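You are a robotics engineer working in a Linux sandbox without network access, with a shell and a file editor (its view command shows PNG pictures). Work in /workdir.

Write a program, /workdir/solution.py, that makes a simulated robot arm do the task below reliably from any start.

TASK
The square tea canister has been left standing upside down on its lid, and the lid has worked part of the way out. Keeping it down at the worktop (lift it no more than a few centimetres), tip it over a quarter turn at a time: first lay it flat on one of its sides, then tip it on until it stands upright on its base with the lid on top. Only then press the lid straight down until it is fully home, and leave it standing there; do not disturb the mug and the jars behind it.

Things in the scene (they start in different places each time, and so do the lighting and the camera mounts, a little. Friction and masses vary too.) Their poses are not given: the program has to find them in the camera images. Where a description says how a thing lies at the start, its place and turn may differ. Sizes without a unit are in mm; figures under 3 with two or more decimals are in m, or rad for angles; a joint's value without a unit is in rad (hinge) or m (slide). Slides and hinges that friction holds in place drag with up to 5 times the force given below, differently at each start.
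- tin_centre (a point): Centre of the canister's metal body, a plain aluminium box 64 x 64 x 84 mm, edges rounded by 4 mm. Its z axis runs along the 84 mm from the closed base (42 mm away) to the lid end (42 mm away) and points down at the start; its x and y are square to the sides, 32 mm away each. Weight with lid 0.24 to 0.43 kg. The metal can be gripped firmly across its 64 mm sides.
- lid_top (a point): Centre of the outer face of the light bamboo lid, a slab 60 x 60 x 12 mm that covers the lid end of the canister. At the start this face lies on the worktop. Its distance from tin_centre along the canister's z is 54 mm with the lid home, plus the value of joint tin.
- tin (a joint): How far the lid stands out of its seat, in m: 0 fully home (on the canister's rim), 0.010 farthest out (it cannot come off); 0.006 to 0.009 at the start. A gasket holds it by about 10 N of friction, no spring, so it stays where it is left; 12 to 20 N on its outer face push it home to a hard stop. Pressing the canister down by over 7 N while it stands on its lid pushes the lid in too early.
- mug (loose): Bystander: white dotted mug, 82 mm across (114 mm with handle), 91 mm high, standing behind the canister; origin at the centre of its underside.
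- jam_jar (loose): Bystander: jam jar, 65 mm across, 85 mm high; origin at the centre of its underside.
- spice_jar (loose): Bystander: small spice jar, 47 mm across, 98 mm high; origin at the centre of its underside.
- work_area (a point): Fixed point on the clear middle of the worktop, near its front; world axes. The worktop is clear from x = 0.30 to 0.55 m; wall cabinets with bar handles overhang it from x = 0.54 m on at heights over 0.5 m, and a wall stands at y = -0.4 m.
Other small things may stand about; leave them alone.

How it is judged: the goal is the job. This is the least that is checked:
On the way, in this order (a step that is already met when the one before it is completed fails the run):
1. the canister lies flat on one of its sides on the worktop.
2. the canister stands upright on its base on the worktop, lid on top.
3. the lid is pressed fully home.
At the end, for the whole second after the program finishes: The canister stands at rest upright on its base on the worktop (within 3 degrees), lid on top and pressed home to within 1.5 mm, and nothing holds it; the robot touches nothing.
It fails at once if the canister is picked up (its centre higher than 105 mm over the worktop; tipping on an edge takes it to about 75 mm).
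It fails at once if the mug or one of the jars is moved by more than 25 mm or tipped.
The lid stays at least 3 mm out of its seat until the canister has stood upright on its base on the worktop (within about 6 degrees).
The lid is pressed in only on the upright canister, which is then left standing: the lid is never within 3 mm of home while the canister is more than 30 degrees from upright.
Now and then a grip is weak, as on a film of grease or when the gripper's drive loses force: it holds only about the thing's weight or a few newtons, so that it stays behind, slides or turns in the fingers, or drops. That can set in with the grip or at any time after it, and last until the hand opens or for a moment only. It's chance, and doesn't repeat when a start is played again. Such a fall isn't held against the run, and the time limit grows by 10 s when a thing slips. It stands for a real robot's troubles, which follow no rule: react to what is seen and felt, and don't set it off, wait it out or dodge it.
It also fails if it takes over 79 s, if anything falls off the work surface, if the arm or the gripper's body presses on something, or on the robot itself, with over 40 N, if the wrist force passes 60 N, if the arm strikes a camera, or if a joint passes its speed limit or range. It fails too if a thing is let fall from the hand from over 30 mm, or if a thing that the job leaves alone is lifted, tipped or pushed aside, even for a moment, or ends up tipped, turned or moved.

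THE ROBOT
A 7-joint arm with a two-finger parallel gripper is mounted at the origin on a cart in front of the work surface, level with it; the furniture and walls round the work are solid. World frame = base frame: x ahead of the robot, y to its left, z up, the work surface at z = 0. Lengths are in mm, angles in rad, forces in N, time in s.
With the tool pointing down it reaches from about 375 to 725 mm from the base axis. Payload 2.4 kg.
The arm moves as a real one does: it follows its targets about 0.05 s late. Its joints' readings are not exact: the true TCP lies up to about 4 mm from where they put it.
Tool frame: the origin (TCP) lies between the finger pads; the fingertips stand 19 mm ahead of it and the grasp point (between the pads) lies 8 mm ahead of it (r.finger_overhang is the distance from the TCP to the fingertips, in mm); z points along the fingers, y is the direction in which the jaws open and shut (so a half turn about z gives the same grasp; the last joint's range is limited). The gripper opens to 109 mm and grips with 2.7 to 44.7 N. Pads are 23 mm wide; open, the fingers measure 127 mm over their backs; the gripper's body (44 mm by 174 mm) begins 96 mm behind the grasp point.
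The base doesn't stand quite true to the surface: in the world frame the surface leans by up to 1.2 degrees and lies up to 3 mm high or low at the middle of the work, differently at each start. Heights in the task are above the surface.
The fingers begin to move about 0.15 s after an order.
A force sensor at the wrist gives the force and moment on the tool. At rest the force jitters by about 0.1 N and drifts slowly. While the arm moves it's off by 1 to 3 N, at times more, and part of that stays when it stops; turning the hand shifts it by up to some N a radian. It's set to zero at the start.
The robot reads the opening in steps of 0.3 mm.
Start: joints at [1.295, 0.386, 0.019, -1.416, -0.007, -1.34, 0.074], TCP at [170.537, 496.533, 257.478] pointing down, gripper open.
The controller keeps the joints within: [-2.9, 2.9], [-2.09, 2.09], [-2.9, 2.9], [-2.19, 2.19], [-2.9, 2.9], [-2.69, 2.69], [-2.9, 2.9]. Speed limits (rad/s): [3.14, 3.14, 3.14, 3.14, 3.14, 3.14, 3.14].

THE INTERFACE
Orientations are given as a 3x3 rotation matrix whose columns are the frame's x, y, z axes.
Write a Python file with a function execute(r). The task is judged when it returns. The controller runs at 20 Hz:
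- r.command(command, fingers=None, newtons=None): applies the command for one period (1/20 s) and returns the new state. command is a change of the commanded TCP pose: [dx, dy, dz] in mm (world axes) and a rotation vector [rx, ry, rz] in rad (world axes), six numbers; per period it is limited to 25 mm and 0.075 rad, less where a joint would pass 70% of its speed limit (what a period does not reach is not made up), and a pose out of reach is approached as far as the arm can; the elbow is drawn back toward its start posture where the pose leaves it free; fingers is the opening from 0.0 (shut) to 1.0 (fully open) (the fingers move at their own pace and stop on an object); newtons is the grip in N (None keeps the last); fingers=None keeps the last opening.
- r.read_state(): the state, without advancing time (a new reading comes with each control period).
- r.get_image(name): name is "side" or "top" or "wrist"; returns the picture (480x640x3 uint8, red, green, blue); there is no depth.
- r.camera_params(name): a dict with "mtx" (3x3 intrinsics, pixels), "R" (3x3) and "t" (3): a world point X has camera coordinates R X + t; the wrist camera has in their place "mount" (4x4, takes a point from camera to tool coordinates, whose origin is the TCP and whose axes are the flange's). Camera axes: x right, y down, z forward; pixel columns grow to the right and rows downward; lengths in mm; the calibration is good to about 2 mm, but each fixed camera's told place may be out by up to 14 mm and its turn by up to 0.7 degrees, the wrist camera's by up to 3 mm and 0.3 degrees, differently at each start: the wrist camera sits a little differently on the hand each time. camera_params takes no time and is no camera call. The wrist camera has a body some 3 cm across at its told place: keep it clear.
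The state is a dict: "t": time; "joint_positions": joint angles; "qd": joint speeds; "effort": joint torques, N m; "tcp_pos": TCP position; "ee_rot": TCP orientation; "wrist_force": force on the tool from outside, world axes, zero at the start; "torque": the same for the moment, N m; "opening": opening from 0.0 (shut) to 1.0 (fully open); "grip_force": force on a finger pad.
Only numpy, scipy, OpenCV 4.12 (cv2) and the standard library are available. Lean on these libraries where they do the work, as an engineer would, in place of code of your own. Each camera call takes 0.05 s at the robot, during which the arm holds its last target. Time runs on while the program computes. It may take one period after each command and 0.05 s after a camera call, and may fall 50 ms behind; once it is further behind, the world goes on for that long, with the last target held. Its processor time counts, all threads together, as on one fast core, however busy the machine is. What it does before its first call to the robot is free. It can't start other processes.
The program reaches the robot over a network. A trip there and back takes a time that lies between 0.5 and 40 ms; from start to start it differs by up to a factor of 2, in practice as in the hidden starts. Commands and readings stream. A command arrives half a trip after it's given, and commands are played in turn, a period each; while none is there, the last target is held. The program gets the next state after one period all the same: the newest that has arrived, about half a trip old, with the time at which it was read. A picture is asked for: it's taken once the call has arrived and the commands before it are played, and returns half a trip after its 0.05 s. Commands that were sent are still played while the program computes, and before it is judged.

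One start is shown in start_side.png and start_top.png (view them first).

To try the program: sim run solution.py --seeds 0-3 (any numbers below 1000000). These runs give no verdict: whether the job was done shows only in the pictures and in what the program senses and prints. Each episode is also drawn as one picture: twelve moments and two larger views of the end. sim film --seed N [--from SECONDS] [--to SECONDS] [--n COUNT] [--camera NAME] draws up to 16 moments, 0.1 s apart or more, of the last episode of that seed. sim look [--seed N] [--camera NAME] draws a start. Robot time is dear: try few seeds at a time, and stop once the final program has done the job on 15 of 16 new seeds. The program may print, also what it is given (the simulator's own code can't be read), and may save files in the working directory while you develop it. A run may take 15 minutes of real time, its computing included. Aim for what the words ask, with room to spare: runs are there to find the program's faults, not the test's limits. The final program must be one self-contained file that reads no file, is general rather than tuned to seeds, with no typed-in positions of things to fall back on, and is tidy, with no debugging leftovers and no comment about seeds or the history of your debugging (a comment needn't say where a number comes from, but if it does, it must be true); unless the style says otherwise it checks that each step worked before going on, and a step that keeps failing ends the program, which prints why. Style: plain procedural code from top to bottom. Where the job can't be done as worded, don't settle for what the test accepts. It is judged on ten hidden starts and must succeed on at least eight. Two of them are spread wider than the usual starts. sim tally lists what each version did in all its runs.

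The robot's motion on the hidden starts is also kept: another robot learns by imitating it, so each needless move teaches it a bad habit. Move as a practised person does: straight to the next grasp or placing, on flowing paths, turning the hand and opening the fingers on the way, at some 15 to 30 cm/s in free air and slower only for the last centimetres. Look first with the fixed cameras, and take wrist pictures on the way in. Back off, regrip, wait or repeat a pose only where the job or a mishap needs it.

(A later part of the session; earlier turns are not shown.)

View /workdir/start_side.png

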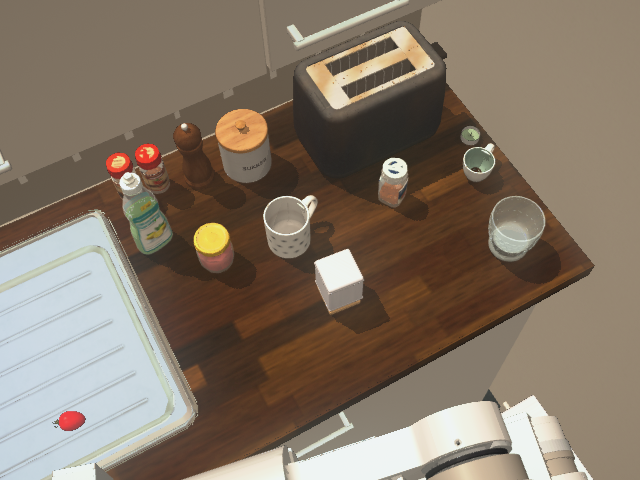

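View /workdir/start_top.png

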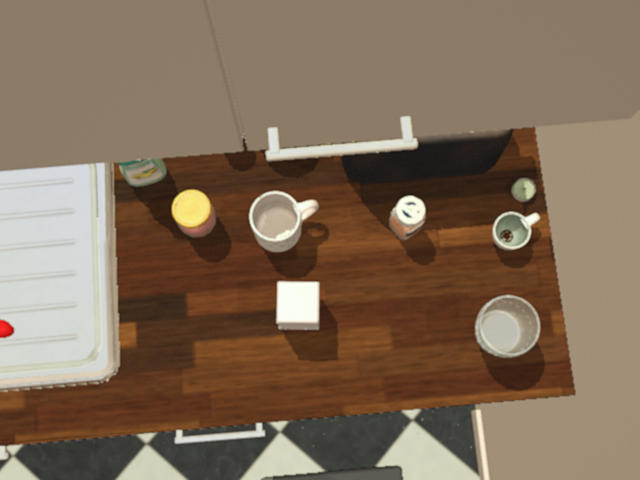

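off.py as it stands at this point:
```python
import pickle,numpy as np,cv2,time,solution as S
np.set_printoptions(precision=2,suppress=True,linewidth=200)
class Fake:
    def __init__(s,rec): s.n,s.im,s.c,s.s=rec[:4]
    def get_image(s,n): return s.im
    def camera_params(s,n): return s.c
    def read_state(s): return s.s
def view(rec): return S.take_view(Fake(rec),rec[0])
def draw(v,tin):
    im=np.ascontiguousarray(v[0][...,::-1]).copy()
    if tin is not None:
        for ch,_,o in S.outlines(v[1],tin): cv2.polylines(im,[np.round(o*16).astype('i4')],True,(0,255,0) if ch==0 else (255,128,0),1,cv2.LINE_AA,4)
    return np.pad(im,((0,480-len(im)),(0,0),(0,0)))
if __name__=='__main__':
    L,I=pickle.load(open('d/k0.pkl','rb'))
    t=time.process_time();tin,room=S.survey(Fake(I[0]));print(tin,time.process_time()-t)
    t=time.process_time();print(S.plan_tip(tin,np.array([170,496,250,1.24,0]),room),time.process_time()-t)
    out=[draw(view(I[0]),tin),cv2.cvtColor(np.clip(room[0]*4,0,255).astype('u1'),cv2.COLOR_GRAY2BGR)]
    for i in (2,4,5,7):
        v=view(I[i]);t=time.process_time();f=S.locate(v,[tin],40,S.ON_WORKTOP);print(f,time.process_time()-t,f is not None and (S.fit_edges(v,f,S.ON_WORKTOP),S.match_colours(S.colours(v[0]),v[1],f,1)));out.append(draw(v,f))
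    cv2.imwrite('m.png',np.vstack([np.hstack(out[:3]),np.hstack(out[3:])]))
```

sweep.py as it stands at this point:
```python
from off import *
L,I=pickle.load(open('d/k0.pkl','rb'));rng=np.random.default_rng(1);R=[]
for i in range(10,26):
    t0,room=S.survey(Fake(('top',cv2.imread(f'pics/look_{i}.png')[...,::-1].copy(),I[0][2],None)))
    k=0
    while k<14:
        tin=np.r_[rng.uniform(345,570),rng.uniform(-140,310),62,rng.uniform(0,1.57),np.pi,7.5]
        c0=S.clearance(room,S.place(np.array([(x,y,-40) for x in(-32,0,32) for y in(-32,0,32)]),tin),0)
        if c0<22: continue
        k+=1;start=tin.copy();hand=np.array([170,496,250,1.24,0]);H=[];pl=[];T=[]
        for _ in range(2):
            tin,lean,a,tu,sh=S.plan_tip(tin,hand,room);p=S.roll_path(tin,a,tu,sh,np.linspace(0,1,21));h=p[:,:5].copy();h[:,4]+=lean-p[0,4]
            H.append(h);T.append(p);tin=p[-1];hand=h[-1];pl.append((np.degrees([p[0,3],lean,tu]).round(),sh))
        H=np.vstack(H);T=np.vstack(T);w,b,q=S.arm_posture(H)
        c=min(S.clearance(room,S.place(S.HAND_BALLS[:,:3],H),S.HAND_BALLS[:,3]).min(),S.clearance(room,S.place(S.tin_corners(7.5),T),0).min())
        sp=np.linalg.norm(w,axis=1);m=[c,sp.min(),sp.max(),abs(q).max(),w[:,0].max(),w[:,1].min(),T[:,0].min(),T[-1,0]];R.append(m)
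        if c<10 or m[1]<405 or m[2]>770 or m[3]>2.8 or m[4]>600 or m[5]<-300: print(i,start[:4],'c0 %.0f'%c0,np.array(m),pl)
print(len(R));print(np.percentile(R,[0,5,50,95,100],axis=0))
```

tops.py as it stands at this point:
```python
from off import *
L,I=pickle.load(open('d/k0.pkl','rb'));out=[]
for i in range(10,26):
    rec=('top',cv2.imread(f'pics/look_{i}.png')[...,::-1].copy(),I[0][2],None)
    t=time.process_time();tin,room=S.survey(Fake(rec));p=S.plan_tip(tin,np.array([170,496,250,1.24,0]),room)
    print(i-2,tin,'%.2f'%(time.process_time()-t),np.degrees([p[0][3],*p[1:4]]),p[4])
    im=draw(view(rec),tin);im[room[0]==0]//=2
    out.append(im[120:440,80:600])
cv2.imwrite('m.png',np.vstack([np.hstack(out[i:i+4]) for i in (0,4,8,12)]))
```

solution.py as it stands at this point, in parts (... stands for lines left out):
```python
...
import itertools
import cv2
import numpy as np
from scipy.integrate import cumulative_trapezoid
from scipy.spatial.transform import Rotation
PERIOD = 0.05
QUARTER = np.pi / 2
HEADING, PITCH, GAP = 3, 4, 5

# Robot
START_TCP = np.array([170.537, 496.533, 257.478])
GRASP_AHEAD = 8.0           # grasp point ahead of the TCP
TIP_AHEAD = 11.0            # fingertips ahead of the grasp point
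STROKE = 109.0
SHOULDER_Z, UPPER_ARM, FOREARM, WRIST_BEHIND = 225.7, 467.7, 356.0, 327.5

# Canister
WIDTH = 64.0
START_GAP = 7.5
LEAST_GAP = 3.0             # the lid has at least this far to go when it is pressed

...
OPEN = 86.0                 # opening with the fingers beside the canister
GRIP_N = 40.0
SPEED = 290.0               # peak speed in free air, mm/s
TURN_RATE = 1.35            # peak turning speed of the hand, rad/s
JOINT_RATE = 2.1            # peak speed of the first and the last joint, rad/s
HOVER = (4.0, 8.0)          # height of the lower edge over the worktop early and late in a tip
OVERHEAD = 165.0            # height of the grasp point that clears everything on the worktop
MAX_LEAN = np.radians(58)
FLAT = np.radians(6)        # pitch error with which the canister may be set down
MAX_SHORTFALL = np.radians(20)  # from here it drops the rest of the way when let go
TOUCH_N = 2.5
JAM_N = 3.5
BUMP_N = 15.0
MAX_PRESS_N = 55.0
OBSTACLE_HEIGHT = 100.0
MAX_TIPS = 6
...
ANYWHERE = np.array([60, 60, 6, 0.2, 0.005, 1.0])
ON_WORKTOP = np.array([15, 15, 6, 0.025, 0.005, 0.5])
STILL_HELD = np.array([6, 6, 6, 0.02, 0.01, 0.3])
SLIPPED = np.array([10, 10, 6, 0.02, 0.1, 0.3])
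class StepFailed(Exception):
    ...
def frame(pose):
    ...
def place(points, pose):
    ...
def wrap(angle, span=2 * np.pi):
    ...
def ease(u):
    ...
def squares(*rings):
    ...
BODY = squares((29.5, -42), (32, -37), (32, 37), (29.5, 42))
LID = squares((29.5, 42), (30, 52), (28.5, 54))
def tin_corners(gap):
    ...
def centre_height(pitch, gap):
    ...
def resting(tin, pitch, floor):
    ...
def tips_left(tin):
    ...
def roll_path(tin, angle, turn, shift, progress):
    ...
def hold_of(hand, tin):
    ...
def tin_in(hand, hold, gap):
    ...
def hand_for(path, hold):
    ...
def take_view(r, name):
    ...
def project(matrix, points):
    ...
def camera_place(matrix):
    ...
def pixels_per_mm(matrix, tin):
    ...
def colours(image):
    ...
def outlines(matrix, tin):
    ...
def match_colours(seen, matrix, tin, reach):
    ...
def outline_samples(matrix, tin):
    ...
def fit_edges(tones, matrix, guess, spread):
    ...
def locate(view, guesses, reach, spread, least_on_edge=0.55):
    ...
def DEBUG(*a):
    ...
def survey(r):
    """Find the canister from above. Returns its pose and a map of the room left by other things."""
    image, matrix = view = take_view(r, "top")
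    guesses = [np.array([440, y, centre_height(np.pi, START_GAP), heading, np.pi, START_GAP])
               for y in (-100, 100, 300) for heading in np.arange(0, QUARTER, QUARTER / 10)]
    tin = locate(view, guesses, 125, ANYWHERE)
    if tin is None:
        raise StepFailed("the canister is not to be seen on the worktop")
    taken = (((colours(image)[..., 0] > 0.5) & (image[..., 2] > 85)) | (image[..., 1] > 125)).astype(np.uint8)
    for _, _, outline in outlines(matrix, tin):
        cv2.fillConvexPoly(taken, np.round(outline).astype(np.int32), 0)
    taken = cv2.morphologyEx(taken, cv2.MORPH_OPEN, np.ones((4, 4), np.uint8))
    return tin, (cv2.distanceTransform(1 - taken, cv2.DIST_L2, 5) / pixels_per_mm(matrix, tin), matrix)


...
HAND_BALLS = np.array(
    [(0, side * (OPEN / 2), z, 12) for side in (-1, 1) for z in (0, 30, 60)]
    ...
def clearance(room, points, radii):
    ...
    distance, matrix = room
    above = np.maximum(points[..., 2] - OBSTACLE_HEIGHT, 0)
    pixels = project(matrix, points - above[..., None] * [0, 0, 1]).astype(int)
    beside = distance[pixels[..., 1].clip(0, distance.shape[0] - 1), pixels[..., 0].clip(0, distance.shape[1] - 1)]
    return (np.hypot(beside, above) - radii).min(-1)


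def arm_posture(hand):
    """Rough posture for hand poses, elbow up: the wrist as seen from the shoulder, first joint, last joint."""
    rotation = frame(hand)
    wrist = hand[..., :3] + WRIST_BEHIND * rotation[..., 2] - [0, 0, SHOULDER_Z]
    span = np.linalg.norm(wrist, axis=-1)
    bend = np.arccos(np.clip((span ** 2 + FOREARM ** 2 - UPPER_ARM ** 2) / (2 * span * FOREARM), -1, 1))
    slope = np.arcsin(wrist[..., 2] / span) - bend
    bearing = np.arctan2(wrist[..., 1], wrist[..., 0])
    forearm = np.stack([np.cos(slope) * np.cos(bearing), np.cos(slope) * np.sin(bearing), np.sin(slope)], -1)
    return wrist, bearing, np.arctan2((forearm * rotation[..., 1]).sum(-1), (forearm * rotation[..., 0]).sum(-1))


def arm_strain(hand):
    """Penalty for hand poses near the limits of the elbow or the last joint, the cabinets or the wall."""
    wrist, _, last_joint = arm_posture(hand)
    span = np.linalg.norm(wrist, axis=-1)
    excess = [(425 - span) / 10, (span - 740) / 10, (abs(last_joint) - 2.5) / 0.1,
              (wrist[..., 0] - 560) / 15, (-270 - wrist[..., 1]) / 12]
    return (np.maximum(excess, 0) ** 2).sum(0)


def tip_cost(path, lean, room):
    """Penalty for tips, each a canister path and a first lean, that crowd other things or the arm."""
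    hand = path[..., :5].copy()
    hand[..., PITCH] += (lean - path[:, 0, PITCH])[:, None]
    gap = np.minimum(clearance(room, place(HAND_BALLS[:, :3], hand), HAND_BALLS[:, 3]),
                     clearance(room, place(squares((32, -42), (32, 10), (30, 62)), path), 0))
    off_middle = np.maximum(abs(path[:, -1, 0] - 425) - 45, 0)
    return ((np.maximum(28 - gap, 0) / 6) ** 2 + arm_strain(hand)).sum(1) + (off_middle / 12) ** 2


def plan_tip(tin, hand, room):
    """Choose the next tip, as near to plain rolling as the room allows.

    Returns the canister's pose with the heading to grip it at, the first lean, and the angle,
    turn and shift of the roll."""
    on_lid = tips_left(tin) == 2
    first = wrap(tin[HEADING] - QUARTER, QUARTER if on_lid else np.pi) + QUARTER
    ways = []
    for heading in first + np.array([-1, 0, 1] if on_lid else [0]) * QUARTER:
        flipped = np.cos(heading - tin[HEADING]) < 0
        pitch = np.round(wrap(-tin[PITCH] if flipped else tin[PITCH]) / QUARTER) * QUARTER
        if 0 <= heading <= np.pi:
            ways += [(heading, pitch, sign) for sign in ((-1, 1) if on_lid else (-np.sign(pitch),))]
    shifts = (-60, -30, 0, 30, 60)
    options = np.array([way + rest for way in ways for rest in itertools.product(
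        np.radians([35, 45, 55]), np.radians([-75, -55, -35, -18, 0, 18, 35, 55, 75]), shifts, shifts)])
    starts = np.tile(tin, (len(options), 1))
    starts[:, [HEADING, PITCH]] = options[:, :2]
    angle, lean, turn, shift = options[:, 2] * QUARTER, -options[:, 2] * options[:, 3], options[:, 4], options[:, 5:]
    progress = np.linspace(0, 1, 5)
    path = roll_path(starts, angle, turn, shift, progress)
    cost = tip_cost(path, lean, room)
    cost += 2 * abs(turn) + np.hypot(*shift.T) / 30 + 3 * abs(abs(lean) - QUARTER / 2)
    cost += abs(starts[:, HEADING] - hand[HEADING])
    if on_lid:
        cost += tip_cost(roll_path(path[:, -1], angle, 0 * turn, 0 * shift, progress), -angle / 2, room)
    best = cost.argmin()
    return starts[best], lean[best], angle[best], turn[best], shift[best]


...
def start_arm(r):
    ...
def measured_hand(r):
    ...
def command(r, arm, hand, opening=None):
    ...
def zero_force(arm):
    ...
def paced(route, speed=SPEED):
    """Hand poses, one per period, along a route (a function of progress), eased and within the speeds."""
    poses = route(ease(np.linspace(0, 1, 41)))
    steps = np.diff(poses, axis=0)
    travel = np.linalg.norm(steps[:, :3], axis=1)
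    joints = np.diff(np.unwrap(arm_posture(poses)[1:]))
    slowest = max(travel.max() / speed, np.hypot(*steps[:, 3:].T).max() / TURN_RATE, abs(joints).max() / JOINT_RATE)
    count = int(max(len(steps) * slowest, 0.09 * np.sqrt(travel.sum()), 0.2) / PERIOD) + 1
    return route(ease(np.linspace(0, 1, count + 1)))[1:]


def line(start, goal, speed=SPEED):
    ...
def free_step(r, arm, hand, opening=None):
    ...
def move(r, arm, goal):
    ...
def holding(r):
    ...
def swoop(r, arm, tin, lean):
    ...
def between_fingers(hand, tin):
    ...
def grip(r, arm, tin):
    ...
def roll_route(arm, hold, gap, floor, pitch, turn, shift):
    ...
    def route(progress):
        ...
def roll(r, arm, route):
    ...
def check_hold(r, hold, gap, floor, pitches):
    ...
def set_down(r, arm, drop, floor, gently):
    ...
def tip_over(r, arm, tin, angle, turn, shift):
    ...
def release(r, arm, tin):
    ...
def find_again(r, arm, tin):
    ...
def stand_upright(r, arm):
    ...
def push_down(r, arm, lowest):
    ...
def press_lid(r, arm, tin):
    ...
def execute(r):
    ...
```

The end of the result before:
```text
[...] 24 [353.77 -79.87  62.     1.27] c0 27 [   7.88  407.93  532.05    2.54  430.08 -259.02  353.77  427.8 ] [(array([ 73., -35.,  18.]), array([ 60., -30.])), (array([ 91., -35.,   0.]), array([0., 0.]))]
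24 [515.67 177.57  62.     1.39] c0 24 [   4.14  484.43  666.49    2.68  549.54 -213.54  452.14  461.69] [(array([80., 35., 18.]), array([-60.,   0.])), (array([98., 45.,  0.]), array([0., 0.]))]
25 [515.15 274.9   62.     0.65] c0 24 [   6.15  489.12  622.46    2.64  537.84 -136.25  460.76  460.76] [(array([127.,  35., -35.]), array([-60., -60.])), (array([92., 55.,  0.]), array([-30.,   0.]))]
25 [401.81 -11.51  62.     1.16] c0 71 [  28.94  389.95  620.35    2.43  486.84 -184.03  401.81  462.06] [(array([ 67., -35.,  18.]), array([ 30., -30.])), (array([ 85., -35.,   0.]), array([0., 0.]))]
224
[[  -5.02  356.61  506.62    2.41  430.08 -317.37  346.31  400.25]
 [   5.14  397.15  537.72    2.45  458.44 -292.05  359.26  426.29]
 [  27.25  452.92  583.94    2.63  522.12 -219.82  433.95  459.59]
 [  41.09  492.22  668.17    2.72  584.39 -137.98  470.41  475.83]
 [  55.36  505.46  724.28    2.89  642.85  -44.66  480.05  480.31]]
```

```bash
cd /workdir; python3 - <<'E'
from off import *
import glob
R=[]
for f in glob.glob('d/[bcA-D]_*.pkl'):
    L,I=pickle.load(open(f,'rb'));H=np.array([S.measured_hand(Fake((0,0,0,l[2]))) for l in L]);q=np.array([l[2]['joint_positions'] for l in L]);w,b,q7=S.arm_posture(H);sp=np.linalg.norm(w,axis=1)
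    i=abs(q[:,6]).argmax();j=sp.argmin();print(f,'q7 real %.2f model %.2f'%(q[i,6],q7[i]),H[i,3:],'| span %.0f q4 %.2f'%(sp[j],q[j,3]),'maxabs',abs(q).max(0),'wy %.0f'%w[:,1].min())
E
python3 - <<'E'
s=open('/workdir/solution.py').read()
def rep(a,b):
    global s
    assert s.count(a)==1,a
    s=s.replace(a,b)
rep("    taken = cv2.morphologyEx(","""    in_front = project(matrix, np.array([[320, -900, 0], [320, 900, 0], [0, 900, 0], [0, -900, 0]]))
    cv2.fillConvexPoly(taken, in_front.astype(np.int32), 0)  # the floor and the cart
    taken = cv2.morphologyEx(""")
rep("shifts = (-60, -30, 0, 30, 60)","shifts = (-90, -60, -30, 0, 30, 60, 90)")
rep("(425 - span) / 10","(430 - span) / 5")
rep("(abs(last_joint) - 2.5) / 0.1","(abs(last_joint) - 2.65) / 0.06")
open('/workdir/solution.py','w').write(s)
E
cd /workdir; OMP_NUM_THREADS=1 python3 sweep.py; OMP_NUM_THREADS=1 python3 tops.py
```

```text
d/B_064384.pkl q7 real -2.45 model -2.71 [ 1.85 -0.96] | span 462 q4 -1.95 maxabs [1.29 1.01 0.54 1.97 0.65 1.6  2.45] wy -183
d/b_173376.pkl q7 real -2.35 model -2.60 [ 1.81 -0.78] | span 466 q4 -1.97 maxabs [1.29 1.07 0.64 1.97 0.81 1.7  2.35] wy -256
d/D_041509.pkl q7 real -2.46 model -2.60 [ 1.84 -0.79] | span 423 q4 -2.00 maxabs [1.29 1.03 0.66 2.01 0.7  1.44 2.46] wy -227
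d/c_615281.pkl q7 real -2.37 model -2.58 [ 1.18 -0.79] | span 418 q4 -2.16 maxabs [1.3  0.98 0.4  2.16 1.38 1.45 2.37] wy -262
d/b_249053.pkl q7 real -2.38 model -2.59 [ 1.97 -0.61] | span 404 q4 -2.12 maxabs [1.29 1.14 0.84 2.12 0.67 1.34 2.38] wy -244
d/c_249053.pkl q7 real -2.40 model -2.60 [ 2.02 -0.61] | span 403 q4 -2.12 maxabs [1.29 1.15 0.84 2.12 0.66 1.34 2.4 ] wy -244
d/A_015511.pkl q7 real -2.48 model -2.70 [ 1.64 -0.96] | span 466 q4 -1.94 maxabs [1.3  1.   0.54 1.95 0.68 1.74 2.48] wy -245
d/c_438575.pkl q7 real -2.48 model -2.72 [ 1.5  -0.96] | span 467 q4 -1.95 maxabs [1.29 1.04 0.5  1.95 0.75 1.45 2.48] wy -253
d/b_439155.pkl q7 real -2.51 model -2.74 [ 1.65 -0.96] | span 459 q4 -1.95 maxabs [1.3  0.81 0.45 1.95 0.78 1.46 2.51] wy -249
d/c_338788.pkl q7 real -2.31 model -2.36 [ 1.48 -0.61] | span 442 q4 -1.96 maxabs [1.29 1.03 0.62 1.96 0.66 1.37 2.31] wy -275
d/b_129586.pkl q7 real -2.50 model -2.74 [ 1.43 -0.96] | span 452 q4 -1.97 maxabs [1.29 1.05 0.42 1.97 0.9  1.67 2.5 ] wy -194
d/C_648650.pkl q7 real -2.35 model -2.57 [ 1.36 -0.79] | span 447 q4 -2.02 maxabs [1.3  0.95 0.41 2.02 0.79 1.72 2.35] wy -257
11 [500.55 -59.64  62.     0.62] c0 85 [  24.03  480.34  654.32    2.65  610.02 -212.29  469.47  469.47] [(array([126., -35., -35.]), array([0., 0.])), (array([ 91., -45.,   0.]), array([0., 0.]))]
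11 [346.31 -21.88  62.     0.66] c0 166 [  49.37  412.36  562.44    2.86  511.06 -247.98  346.31  426.26] [(array([128., -55., -55.]), array([ 90., -90.])), (array([ 73., -45.,  18.]), array([0., 0.]))]
12 [502.03 -82.1   62.     0.59] c0 71 [  38.01  444.77  660.04    2.65  606.64 -238.11  443.23  443.23] [(array([124., -35., -18.]), array([0., 0.])), (array([106., -45.,   0.]), array([0., 0.]))]
13 [373.71 -39.87  62.     0.88] c0 142 [  31.49  411.76  587.27    2.89  552.56 -221.93  373.71  431.36] [(array([141., -45., -55.]), array([ 90., -30.])), (array([ 86., -45.,   0.]), array([0., 0.]))]
15 [ 431.77 -131.07   62.      0.13] c0 70 [  39.94  428.72  565.21    2.66  455.85 -317.37  410.93  410.93] [(array([ 97., -35.,   0.]), array([0., 0.])), (array([ 97., -45.,   0.]), array([0., 0.]))]
16 [558.08 151.98  62.     0.92] c0 24 [  9.63 456.19 592.73   2.51 587.96  -2.08 429.31 429.31] [(array([ 53., -35.,  75.]), array([-90., -90.])), (array([128., -35.,   0.]), array([  0., -30.]))]
18 [471.56 251.44  62.     0.31] c0 24 [   8.73  471.72  606.43    2.68  531.75 -183.97  439.17  461.14] [(array([108.,  35.,   0.]), array([-60., -60.])), (array([108.,  45.,   0.]), array([0., 0.]))]
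19 [544.85 267.63  62.     1.42] c0 22 [   9.71  486.27  738.26    2.68  573.23 -212.22  453.99  465.65] [(array([81., 35., 18.]), array([-90., -90.])), (array([99., 45.,  0.]), array([0., 0.]))]
19 [349.54 -65.75  62.     0.49] c0 142 [  40.74  420.93  558.66    2.81  540.02 -274.69  349.54  456.56] [(array([118., -45., -55.]), array([ 90., -90.])), (array([ 63., -45.,  18.]), array([0., 0.]))]
20 [350.75 -64.41  62.     1.18] c0 117 [  34.81  399.21  566.66    2.85  501.05 -312.11  350.75  435.76] [(array([ 67., -55.,  35.]), array([ 90., -60.])), (array([102., -45.,   0.]), array([0., 0.]))]
20 [497.01 183.82  62.     0.9 ] c0 43 [   4.83  472.51  579.33    2.68  530.34 -227.35  472.4   472.4 ] [(array([142.,  35., -55.]), array([-60., -30.])), (array([87., 45.,  0.]), array([0., 0.]))]
21 [ 442.34 -138.32   62.      0.33] c0 35 [  17.12  451.96  603.74    2.64  520.45 -315.83  433.05  457.  ] [(array([109., -35., -35.]), array([0., 0.])), (array([ 74., -45.,   0.]), array([0., 0.]))]
22 [428.64 -87.35  62.     0.82] c0 78 [  28.72  420.71  614.83    2.85  566.43 -235.85  415.39  435.22] [(array([137., -35., -55.]), array([30.,  0.])), (array([ 82., -45.,   0.]), array([0., 0.]))]
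23 [ 353.08 -119.8    62.      1.36] c0 48 [  28.2   425.79  563.32    2.64  494.23 -303.62  353.08  446.56] [(array([ 78., -35.,   0.]), array([60.,  0.])), (array([ 78., -45.,   0.]), array([0., 0.]))]
24 [505.12 252.42  62.     0.43] c0 24 [   8.13  499.7   610.63    2.65  516.72 -225.89  470.45  478.54] [(array([114.,  35., -18.]), array([-60., -90.])), (array([96., 45.,  0.]), array([0., 0.]))]
25 [353.77 -79.87  62.     1.27] c0 80 [  15.1   419.27  558.98    2.69  516.01 -300.73  353.77  424.69] [(array([ 73., -45.,  35.]), array([90.,  0.])), (array([108., -45.,   0.]), array([0., 0.]))]
25 [515.67 177.57  62.     1.39] c0 29 [   8.74  484.43  666.49    2.68  549.54 -213.54  452.14  461.69] [(array([80., 35., 18.]), array([-60.,   0.])), (array([98., 45.,  0.]), array([0., 0.]))]
25 [515.15 274.9   62.     0.65] c0 24 [   6.15  485.24  593.28    2.7   518.73 -201.58  457.85  460.76] [(array([127.,  35., -35.]), array([-90., -90.])), (array([92., 45.,  0.]), array([0., 0.]))]
224
[[   4.83  399.21  496.38    2.45  426.22 -317.37  346.24  369.54]
 [  14.94  420.12  525.75    2.56  455.94 -294.56  352.75  392.77]
 [  30.48  442.32  581.39    2.65  527.08 -239.15  422.42  449.58]
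 [  55.86  488.63  663.88    2.73  573.83 -121.33  467.52  472.25]
 [  78.24  499.7   738.26    2.89  610.02   -2.08  472.84  478.54]]
8 [429.16 103.04  61.81   1.12   3.14   7.5 ] 0.39 [ 64.31  45.   -90.    35.  ] [ 0. 30.]
9 [505.63  93.27  61.68   1.41   3.14   7.5 ] 0.38 [ 81.05  35.   -90.     0.  ] [-30.  30.]
10 [462.87 161.5   61.59   0.62   3.14   7.5 ] 0.39 [125.45  45.   -90.   -35.  ] [-30.   0.]
11 [433.72  76.85  61.54   0.86   3.14   7.5 ] 0.39 [ 49.27  35.   -90.    55.  ] [30. 30.]
12 [555.15 240.02  62.08   1.43   3.14   7.5 ] 0.37 [ 81.99  35.   -90.     0.  ] [-90. -90.]
13 [498.29 221.8   61.85   1.42   3.14   7.5 ] 0.36 [ 81.48  35.   -90.    18.  ] [-30. -30.]
14 [492.8  -67.45  61.69   0.01   3.14   7.5 ] 0.37 [ 90.6 -35.   90.    0. ] [-30.   0.]
15 [475.16 111.13  61.69   1.15   3.14   7.5 ] 0.37 [ 65.76  45.   -90.    18.  ] [0. 0.]
16 [519.67  92.02  61.89  -0.02   3.14   7.5 ] 0.36 [ 88.64  35.   -90.     0.  ] [-60.  30.]
17 [478.75  81.66  61.88   1.63   3.14   7.5 ] 0.36 [ 93.68  45.   -90.   -18.  ] [ 0. 30.]
18 [498.53   7.95  61.97   0.05   3.14   7.5 ] 0.38 [ 92.89 -45.    90.     0.  ] [-30. -90.]
19 [433.64 168.77  61.49   0.34   3.14   7.5 ] 0.38 [109.53  35.   -90.   -18.  ] [0. 0.]
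20 [459.    -3.36  61.71  -0.01   3.14   7.5 ] 0.37 [ 89.7 -45.   90.   18. ] [0. 0.]
21 [489.75 107.87  61.67   0.63   3.14   7.5 ] 0.36 [126.37  45.   -90.   -55.  ] [-30.   0.]
22 [502.34  17.19  61.86   0.25   3.14   7.5 ] 0.38 [104.43 -45.    90.    18.  ] [-30.   0.]
23 [512.96 149.41  61.86  -0.18   3.14   7.5 ] 0.37 [ 79.66  35.   -90.     0.  ] [-30. -30.]
```

```bash
cd /workdir; python3 - <<'E'
s=open('/workdir/solution.py').read()
def rep(a,b):
    global s
    assert s.count(a)==1,a
    s=s.replace(a,b)
a=s.index('def arm_posture');b=s.index('def tip_cost')
s=s[:a]+'''def arm_posture(hand):
    """Rough elbow-up posture for hand poses: wrist position, the arm's span, first joint, last joint."""
    rotation = frame(hand)
    wrist = hand[..., :3] + WRIST_BEHIND * rotation[..., 2]
    offset = 0.0  # of the forearm's end from the wrist, along the wrist's hinge
    for _ in range(2):
        end = wrist + offset - [0, 0, SHOULDER_Z]
        span = np.linalg.norm(end, axis=-1)
        bend = np.arccos(np.clip((span ** 2 + FOREARM ** 2 - UPPER_ARM ** 2) / (2 * span * FOREARM), -1, 1))
        slope = np.arcsin(end[..., 2] / span) - bend
        bearing = np.arctan2(end[..., 1], end[..., 0])
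        forearm = np.stack([np.cos(slope) * np.cos(bearing), np.cos(slope) * np.sin(bearing), np.sin(slope)], -1)
        hinge = np.cross(rotation[..., 2], forearm)
        offset = WRIST_OFFSET * hinge / np.linalg.norm(hinge, axis=-1, keepdims=True)
    last_joint = np.arctan2((forearm * rotation[..., 1]).sum(-1), (forearm * rotation[..., 0]).sum(-1))
    return wrist, span, bearing, last_joint


def arm_strain(hand):
    """Penalty for hand poses near the limits of the elbow or the last joint, the cabinets or the wall."""
    wrist, span, _, last_joint = arm_posture(hand)
    excess = [(430 - span) / 5, (span - 740) / 10, (abs(last_joint) - 2.65) / 0.06,
              (wrist[..., 0] - 560) / 15, (-270 - wrist[..., 1]) / 12]
    return (np.maximum(excess, 0) ** 2).sum(0)


'''+s[b:]
rep("arm_posture(poses)[1:]","arm_posture(poses)[2:]")
rep("SHOULDER_Z, UPPER_ARM, FOREARM, WRIST_BEHIND = 225.7, 467.7, 356.0, 327.5","SHOULDER_Z, UPPER_ARM, FOREARM = 225.7, 467.7, 356.0\nWRIST_OFFSET = 36.1         # sideways from the forearm's axis\nWRIST_BEHIND = 327.5        # wrist behind the grasp point")
open('/workdir/solution.py','w').write(s)
E
cat > ik.py <<'E'
from off import *
from scipy.spatial.transform import Rotation as Ro
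Q0=np.array([1.295,0.386,0.019,-1.416,-0.007,-1.34,0.074]);SG=(1,1,1,-1,1,-1,1)
OFF=[(0,63.68,0),(0,0,467.65),(0,-63.23,0),(0,0,356),(0,-36.06,0),(0,0,319.52),(0,0,0)]
def fk(q):
    R=np.eye(3);p=np.array([0,0,225.71]);A=[];O=[]
    for i in range(7):
        k=2 if i%2==0 else 1;A.append(SG[i]*R[:,k]);O.append(p);c,s=np.cos(SG[i]*q[i]),np.sin(SG[i]*q[i])
        R=R@(np.array([[c,-s,0],[s,c,0],[0,0,1]]) if k==2 else np.array([[c,0,s],[0,1,0],[-s,0,c]]));p=p+R@OFF[i]
    A=np.array(A);O=np.array(O);return p,R@np.diag([-1,-1,1.]),np.vstack([np.cross(A,p-O).T/1000,A.T]),O
def track(H,k=0.02):
    q=Q0.copy();out=[];P=[]
    for h in H:
        F=S.frame(h);pt=h[:3]+8*F[:,2];Rt=F@np.diag([1,-1,-1.])
        for it in range(2):
            p,R,J,O=fk(q);e=np.r_[(pt-p)/1000,Ro.from_matrix(Rt@R.T).as_rotvec()];Ji=np.linalg.pinv(J)
            q=q+Ji@e+(it==0)*k*(np.eye(7)-Ji@J)@(Q0-q)
        out.append(q);P.append(O)
    return np.array(out),np.array(P)
if __name__=='__main__':
  for f in ('c_615281','c_249053','D_041509','b_439155'):
    L,I=pickle.load(open(f'd/{f}.pkl','rb'));H=np.array([S.measured_hand(Fake((0,0,0,l[2]))) for l in L]);q=np.array([l[2]['joint_positions'] for l in L])
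    print(f,[(k,round(abs(track(H,k)[0]-q).max(),2)) for k in (0,.005,.01,.02,.04,.08)])
    w,sp,b,q7=S.arm_posture(H);m=np.arccos((sp**2-345431)/332967);print('  q4',abs(q[:,3]).max(),m.max(),(abs(q[:,3])-m).max(),'q7',q[:,6].min(),q7.min(),'rate',abs(np.diff(q[:,6])).max(),abs(np.diff(q7)).max())
E
OMP_NUM_THREADS=1 python3 ik.py
```

```text
c_615281 [(0, np.float64(0.21)), (0.005, np.float64(0.17)), (0.01, np.float64(0.13)), (0.02, np.float64(0.13)), (0.04, np.float64(0.19)), (0.08, np.float64(0.26))]
  q4 2.16064846153359 2.207044939434225 0.06723471966630923 q7 -2.370394229425947 -2.498372971299484 rate 0.08819122914613198 0.10353446072685557
c_249053 [(0, np.float64(0.66)), (0.005, np.float64(0.4)), (0.01, np.float64(0.33)), (0.02, np.float64(0.39)), (0.04, np.float64(0.52)), (0.08, np.float64(0.63))]
  q4 2.1208665535920677 2.248300786070849 0.06230909721395972 q7 -2.399672858327618 -2.5480328778605434 rate 0.07569215281761155 0.11326902932302962
D_041509 [(0, np.float64(0.81)), (0.005, np.float64(0.38)), (0.01, np.float64(0.19)), (0.02, np.float64(0.14)), (0.04, np.float64(0.25)), (0.08, np.float64(0.33))]
  q4 2.009496118640993 2.0500246085784513 0.06181168627126432 q7 -2.4574891190709836 -2.5384072634208374 rate 0.09101247734728557 0.10635735991493656
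b_439155 [(0, np.float64(0.14)), (0.005, np.float64(0.12)), (0.01, np.float64(0.11)), (0.02, np.float64(0.13)), (0.04, np.float64(0.2)), (0.08, np.float64(0.27))]
  q4 1.9489607898434875 1.9613728425992543 0.06207739817455793 q7 -2.5058945451212664 -2.653961352424429 rate 0.07946681322658744 0.09146351620241111
```

```bash
cd /workdir; cat > sweep.py <<'E'
from ik import *
import sys
L,I=pickle.load(open('d/k0.pkl','rb'));rng=np.random.default_rng(2);R=[]
for i in range(10,26):
    t0,room=S.survey(Fake(('top',cv2.imread(f'pics/look_{i}.png')[...,::-1].copy(),I[0][2],None)))
    k=0
    while k<9:
        tin=np.r_[rng.uniform(360,560),rng.uniform(-120,300),62,rng.uniform(0,1.57),np.pi,7.5]
        c0=S.clearance(room,S.place(np.array([(x,y,-40) for x in(-32,0,32) for y in(-32,0,32)]),tin),0)
        if c0<22: continue
        k+=1;start=tin.copy();hand=np.array([170.5,496.5,249.5,1.24,0]);H=[];pl=[];T=[]
        for j in range(2):
            tin,lean,a,tu,sh=S.plan_tip(tin,hand,room);g=np.r_[tin[:4],lean]
            if j==0: o=np.r_[tin[:2],165,g[3:]];H+=[S.line(hand,o),S.line(o,g,150)]
            else: H.append(S.line(hand,g))
            hold=S.hold_of(g,tin);h=S.paced(S.roll_route({'hand':g},hold,7.5,tin[2]-S.centre_height(tin[4],7.5),tin[4]+a,tu,sh))
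            H+=[np.tile(g,(8,1)),h,np.tile(h[-1],(15,1))];hand=h[-1]-[0,0,8,0,0];tin=S.tin_in(hand,hold,7.5);pl.append((np.degrees([g[3],lean,tu]).round(),sh))
        H.append(S.line(hand,np.r_[tin[:2],138,hand[3],0]))
        H=np.vstack(H);q,O=track(H,.014)
        c=S.clearance(room,S.place(S.HAND_BALLS[:,:3],H),S.HAND_BALLS[:,3]).min()
        fa=np.concatenate([O[:,3]*(1-u)+O[:,5]*u for u in np.linspace(0,1,6)]);cab=np.hypot(np.maximum(540-fa[:,0],0),np.maximum(500-fa[:,2],0)).min()
        m=[c,abs(q[:,3]).max(),abs(q[:,3]).min(),abs(q[:,6]).max(),abs(np.diff(q,axis=0)).max()*20,cab,O[:,5,0].max(),O[:,3:6,1].min(),len(H)/20];R.append(m)
        if c<8 or m[1]>2.13 or m[2]<.6 or m[3]>2.75 or m[4]>2.1 or m[5]<60 or m[6]>610 or m[7]<-315: print(i,start[:4],'c0 %.0f'%c0,np.array(m),pl)
print(len(R),'clear q4max q4min q7 qd cabinet wx wy T');print(np.percentile(R,[0,5,50,95,100],axis=0))
E
OMP_NUM_THREADS=1 python3 sweep.py
```

```text
10 [412.32   5.37  62.     1.28] c0 153 [  30.13    2.1     1.42    2.64    2.23   86.26  525.99 -216.39   14.3 ] [(array([ 73., -45.,   0.]), array([  0., -60.])), (array([ 73., -45.,   0.]), array([0., 0.]))]
10 [438.32 -41.35  62.     0.54] c0 115 [  34.84    2.07    1.35    2.64    2.11   75.18  558.02 -239.61   14.95] [(array([121., -45., -35.]), array([  0., -30.])), (array([ 86., -45.,   0.]), array([0., 0.]))]
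10 [400.38 251.47  62.     1.07] c0 22 [   6.28    2.07    1.24    2.41    1.82   82.76  528.15 -137.82   14.25] [(array([61., 35., 55.]), array([0., 0.])), (array([116.,  45.,   0.]), array([0., 0.]))]
11 [525.87  89.18  62.     1.09] c0 58 [  29.96    1.97    1.15    2.44    1.74   33.58  613.21 -265.18   14.15] [(array([62., 35., 18.]), array([-30.,  30.])), (array([80., 45.,  0.]), array([0., 0.]))]
11 [ 380.14 -103.79   62.      1.1 ] c0 76 [  35.54    2.14    1.42    2.54    2.19  124.4   455.84 -271.38   14.75] [(array([ 63., -35.,  18.]), array([0., 0.])), (array([ 81., -45.,   0.]), array([0., 0.]))]
11 [394.36 -43.89  62.     0.95] c0 137 [  44.77    2.14    1.37    2.83    2.13   65.12  582.46 -210.98   16.  ] [(array([144., -45., -75.]), array([ 60., -30.])), (array([ 69., -45.,   0.]), array([0., 0.]))]
12 [362.57   4.58  62.     0.02] c0 182 [  44.39    2.11    1.42    2.74    2.2   158.72  483.35 -226.98   14.15] [(array([ 91., -45.,  18.]), array([60., 30.])), (array([109., -45.,   0.]), array([0., 0.]))]
12 [369.8   43.63  62.     0.57] c0 173 [  32.77    2.03    1.42    2.71    2.15  110.58  495.69 -184.87   14.5 ] [(array([123., -45., -18.]), array([90.,  0.])), (array([105., -55.,   0.]), array([0., 0.]))]
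12 [401.98  65.01  62.     0.47] c0 145 [  26.92    2.07    1.42    2.62    2.14  102.09  507.81 -156.06   14.45] [(array([117., -45., -18.]), array([ 30., -60.])), (array([ 99., -45.,   0.]), array([0., 0.]))]
13 [552.37 -95.04  62.     0.33] c0 54 [  36.03    2.01    1.07    2.37    1.73   32.23  612.93 -272.87   15.3 ] [(array([109., -35.,   0.]), array([-60.,  30.])), (array([109., -45.,   0.]), array([0., 0.]))]
14 [401.   -11.72  62.     0.73] c0 135 [  25.29    2.16    1.42    2.73    2.14   74.94  555.62 -190.61   15.65] [(array([132., -45., -55.]), array([ 30., -30.])), (array([ 77., -45.,   0.]), array([0., 0.]))]
14 [453.99 127.17  62.     0.98] c0 99 [  47.32    2.05    1.3     2.49    1.78   52.83  558.08 -261.47   14.6 ] [(array([56., 35., 35.]), array([0., 0.])), (array([91., 45.,  0.]), array([0., 0.]))]
14 [552.11 178.41  62.     1.16] c0 42 [  24.12    1.95    0.9     2.39    1.72   29.02  627.24 -240.82   13.9 ] [(array([66., 35., 18.]), array([-60., -30.])), (array([84., 45.,  0.]), array([0., 0.]))]
15 [408.68  76.7   62.     0.56] c0 190 [  25.44    1.99    1.42    2.6     2.13   86.9   531.19 -152.11   13.95] [(array([122., -45., -18.]), array([ 60., -60.])), (array([104., -45.,   0.]), array([0., 0.]))]
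16 [409.11 131.53  62.     0.68] c0 137 [  65.6     2.12    1.35    2.49    1.78   54.81  554.68 -250.03   14.95] [(array([39., 35., 55.]), array([60.,  0.])), (array([94., 45.,  0.]), array([0., 0.]))]
16 [408.71 101.07  62.     0.67] c0 130 [  32.17    2.01    1.42    2.58    2.14   75.72  551.87 -139.3    14.05] [(array([128., -45., -18.]), array([ 60., -60.])), (array([110., -45.,   0.]), array([0., 0.]))]
17 [483.54 -53.33  62.     0.4 ] c0 98 [  30.81    1.93    1.33    2.5     1.77   51.88  557.31 -226.09   14.5 ] [(array([113., -35., -18.]), array([0., 0.])), (array([ 95., -45.,   0.]), array([0., 0.]))]
17 [391.83 -44.76  62.     0.48] c0 136 [  45.81    2.02    1.42    2.73    2.17  103.04  499.12 -250.     14.8 ] [(array([118., -45., -35.]), array([ 60., -30.])), (array([ 83., -45.,   0.]), array([0., 0.]))]
17 [443.82  -7.69  62.     1.15] c0 112 [  29.06    2.09    1.42    2.57    2.11  131.84  470.69 -219.26   13.7 ] [(array([ 66., -45.,  35.]), array([-30.,   0.])), (array([101., -45.,   0.]), array([0., 0.]))]
17 [371.76   1.48  62.     0.51] c0 189 [  29.71    2.03    1.42    2.74    2.16   97.57  484.31 -201.93   14.5 ] [(array([119., -45., -35.]), array([ 90., -60.])), (array([ 84., -45.,   0.]), array([0., 0.]))]
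18 [364.36  15.42  62.     1.22] c0 212 [  60.16    2.13    1.42    2.52    1.87  145.21  502.4  -265.25   14.15] [(array([70., 55.,  0.]), array([90., 90.])), (array([70., 45.,  0.]), array([0., 0.]))]
18 [370.07  99.29  62.     0.4 ] c0 188 [  27.15    2.15    1.42    2.71    2.12  143.51  475.57 -147.39   14.9 ] [(array([113., -55., -18.]), array([ 30., -60.])), (array([ 95., -45.,   0.]), array([0., 0.]))]
19 [456.43 156.84  62.     0.86] c0 126 [  40.78    2.03    1.19    2.42    1.78   45.77  579.69 -221.89   14.65] [(array([49., 35., 55.]), array([0., 0.])), (array([104.,  45.,   0.]), array([0., 0.]))]
19 [422.06  70.48  62.     1.13] c0 152 [  53.66    2.14    1.42    2.51    1.82   94.98  541.93 -256.47   14.8 ] [(array([65., 45.,  0.]), array([60., 30.])), (array([65., 45.,  0.]), array([0., 0.]))]
19 [522.82 265.38  62.     1.28] c0 22 [   7.34    2.09    0.85    2.51    1.76   44.31  576.3  -230.41   14.5 ] [(array([73., 35.,  0.]), array([-30., -90.])), (array([73., 45.,  0.]), array([0., 0.]))]
19 [428.62  34.52  62.     0.38] c0 130 [  30.16    2.01    1.42    2.58    2.16   96.99  514.92 -180.39   13.95] [(array([112., -45.,   0.]), array([30.,  0.])), (array([112., -45.,   0.]), array([0., 0.]))]
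20 [513.76 158.12  62.     1.33] c0 32 [  12.22    2.04    1.21    2.5     1.77   50.55  558.55 -224.87   14.2 ] [(array([76., 35.,  0.]), array([-30.,   0.])), (array([76., 45.,  0.]), array([0., 0.]))]
20 [433.5  253.83  62.     0.51] c0 22 [   5.34    1.96    1.42    2.4     1.77   95.73  496.03 -188.     12.65] [(array([119.,  35., -18.]), array([-30., -60.])), (array([101.,  45.,   0.]), array([0., 0.]))]
20 [534.04  53.01  62.     1.22] c0 26 [   3.07    2.01    1.42    2.52    2.1   113.95  510.88 -199.38   13.25] [(array([ 70., -55.,  35.]), array([-90., -60.])), (array([105., -45.,   0.]), array([0., 0.]))]
20 [386.02 -42.37  62.     1.23] c0 140 [  43.      2.14    1.42    2.7     2.37  100.14  519.07 -261.25   15.  ] [(array([ 70., -45.,   0.]), array([  0., -30.])), (array([ 70., -45.,   0.]), array([0., 0.]))]
21 [483.56 151.31  62.     1.07] c0 77 [  32.94    2.06    1.19    2.51    1.77   46.57  573.6  -231.68   14.45] [(array([61., 35., 18.]), array([0., 0.])), (array([79., 45.,  0.]), array([0., 0.]))]
21 [400.77 -26.77  62.     1.26] c0 138 [  33.51    2.12    1.42    2.67    2.31   93.83  519.74 -247.57   14.65] [(array([ 72., -45.,   0.]), array([  0., -30.])), (array([ 72., -45.,   0.]), array([0., 0.]))]
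22 [364.96 -99.57  62.     1.03] c0 69 [  28.02    2.17    1.42    2.56    2.58   99.3   497.66 -262.36   14.6 ] [(array([ 59., -35.,  18.]), array([30.,  0.])), (array([ 77., -45.,   0.]), array([0., 0.]))]
22 [403.81  70.63  62.     0.23] c0 147 [  23.89    2.02    1.42    2.6     2.14  132.42  466.37 -154.71   13.8 ] [(array([103., -45.,   0.]), array([ 30., -30.])), (array([103., -45.,   0.]), array([0., 0.]))]
23 [510.46 227.37  62.     1.29] c0 54 [  26.58    1.92    1.03    2.35    1.72   49.48  561.82 -203.6    13.35] [(array([74., 35., 18.]), array([-30., -30.])), (array([92., 45.,  0.]), array([0., 0.]))]
23 [441.82 -69.27  62.     0.71] c0 70 [  29.8     2.12    1.34    2.7     1.91   47.61  564.22 -211.78   16.  ] [(array([131., -35., -55.]), array([0., 0.])), (array([ 76., -45.,   0.]), array([0., 0.]))]
23 [521.8   35.94  62.     0.32] c0 49 [  27.62    2.01    1.35    2.31    1.69   39.28  580.04 -156.5    14.15] [(array([108., -35.,   0.]), array([-60., -30.])), (array([108., -45.,   0.]), array([0., 0.]))]
24 [463.81  77.77  62.     0.53] c0 91 [  27.21    2.08    1.42    2.43    1.94   51.69  558.12 -153.98   14.4 ] [(array([120., -35., -18.]), array([-30., -60.])), (array([102., -45.,   0.]), array([0., 0.]))]
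24 [424.24   0.95  62.     1.09] c0 121 [  37.99    2.15    1.42    2.52    1.81  106.24  549.83 -258.18   14.45] [(array([62., 55.,  0.]), array([60., 90.])), (array([62., 45.,  0.]), array([0., 0.]))]
25 [382.46 -56.46  62.     0.33] c0 106 [  42.44    2.09    1.42    2.73    2.18   88.26  520.92 -275.37   15.15] [(array([109., -45., -35.]), array([60.,  0.])), (array([ 74., -45.,   0.]), array([0., 0.]))]
25 [474.62  60.69  62.     0.66] c0 82 [  27.7     1.9     1.37    2.48    1.93   35.66  589.31 -136.23   13.75] [(array([128., -35., -18.]), array([30.,  0.])), (array([110., -45.,   0.]), array([0., 0.]))]
144 clear q4max q4min q7 qd cabinet wx wy T
[[   3.07    1.88    0.85    2.28    1.59   29.02  419.45 -299.96   12.35]
 [  12.43    1.92    1.17    2.32    1.64   46.73  459.19 -279.21   12.91]
 [  30.22    2.03    1.42    2.45    1.8    90.06  516.05 -242.51   14.15]
 [  57.38    2.14    1.42    2.71    2.17  134.74  575.89 -147.53   15.15]
 [  68.52    2.17    1.42    2.83    2.58  158.72  627.24 -125.24   16.  ]]
```

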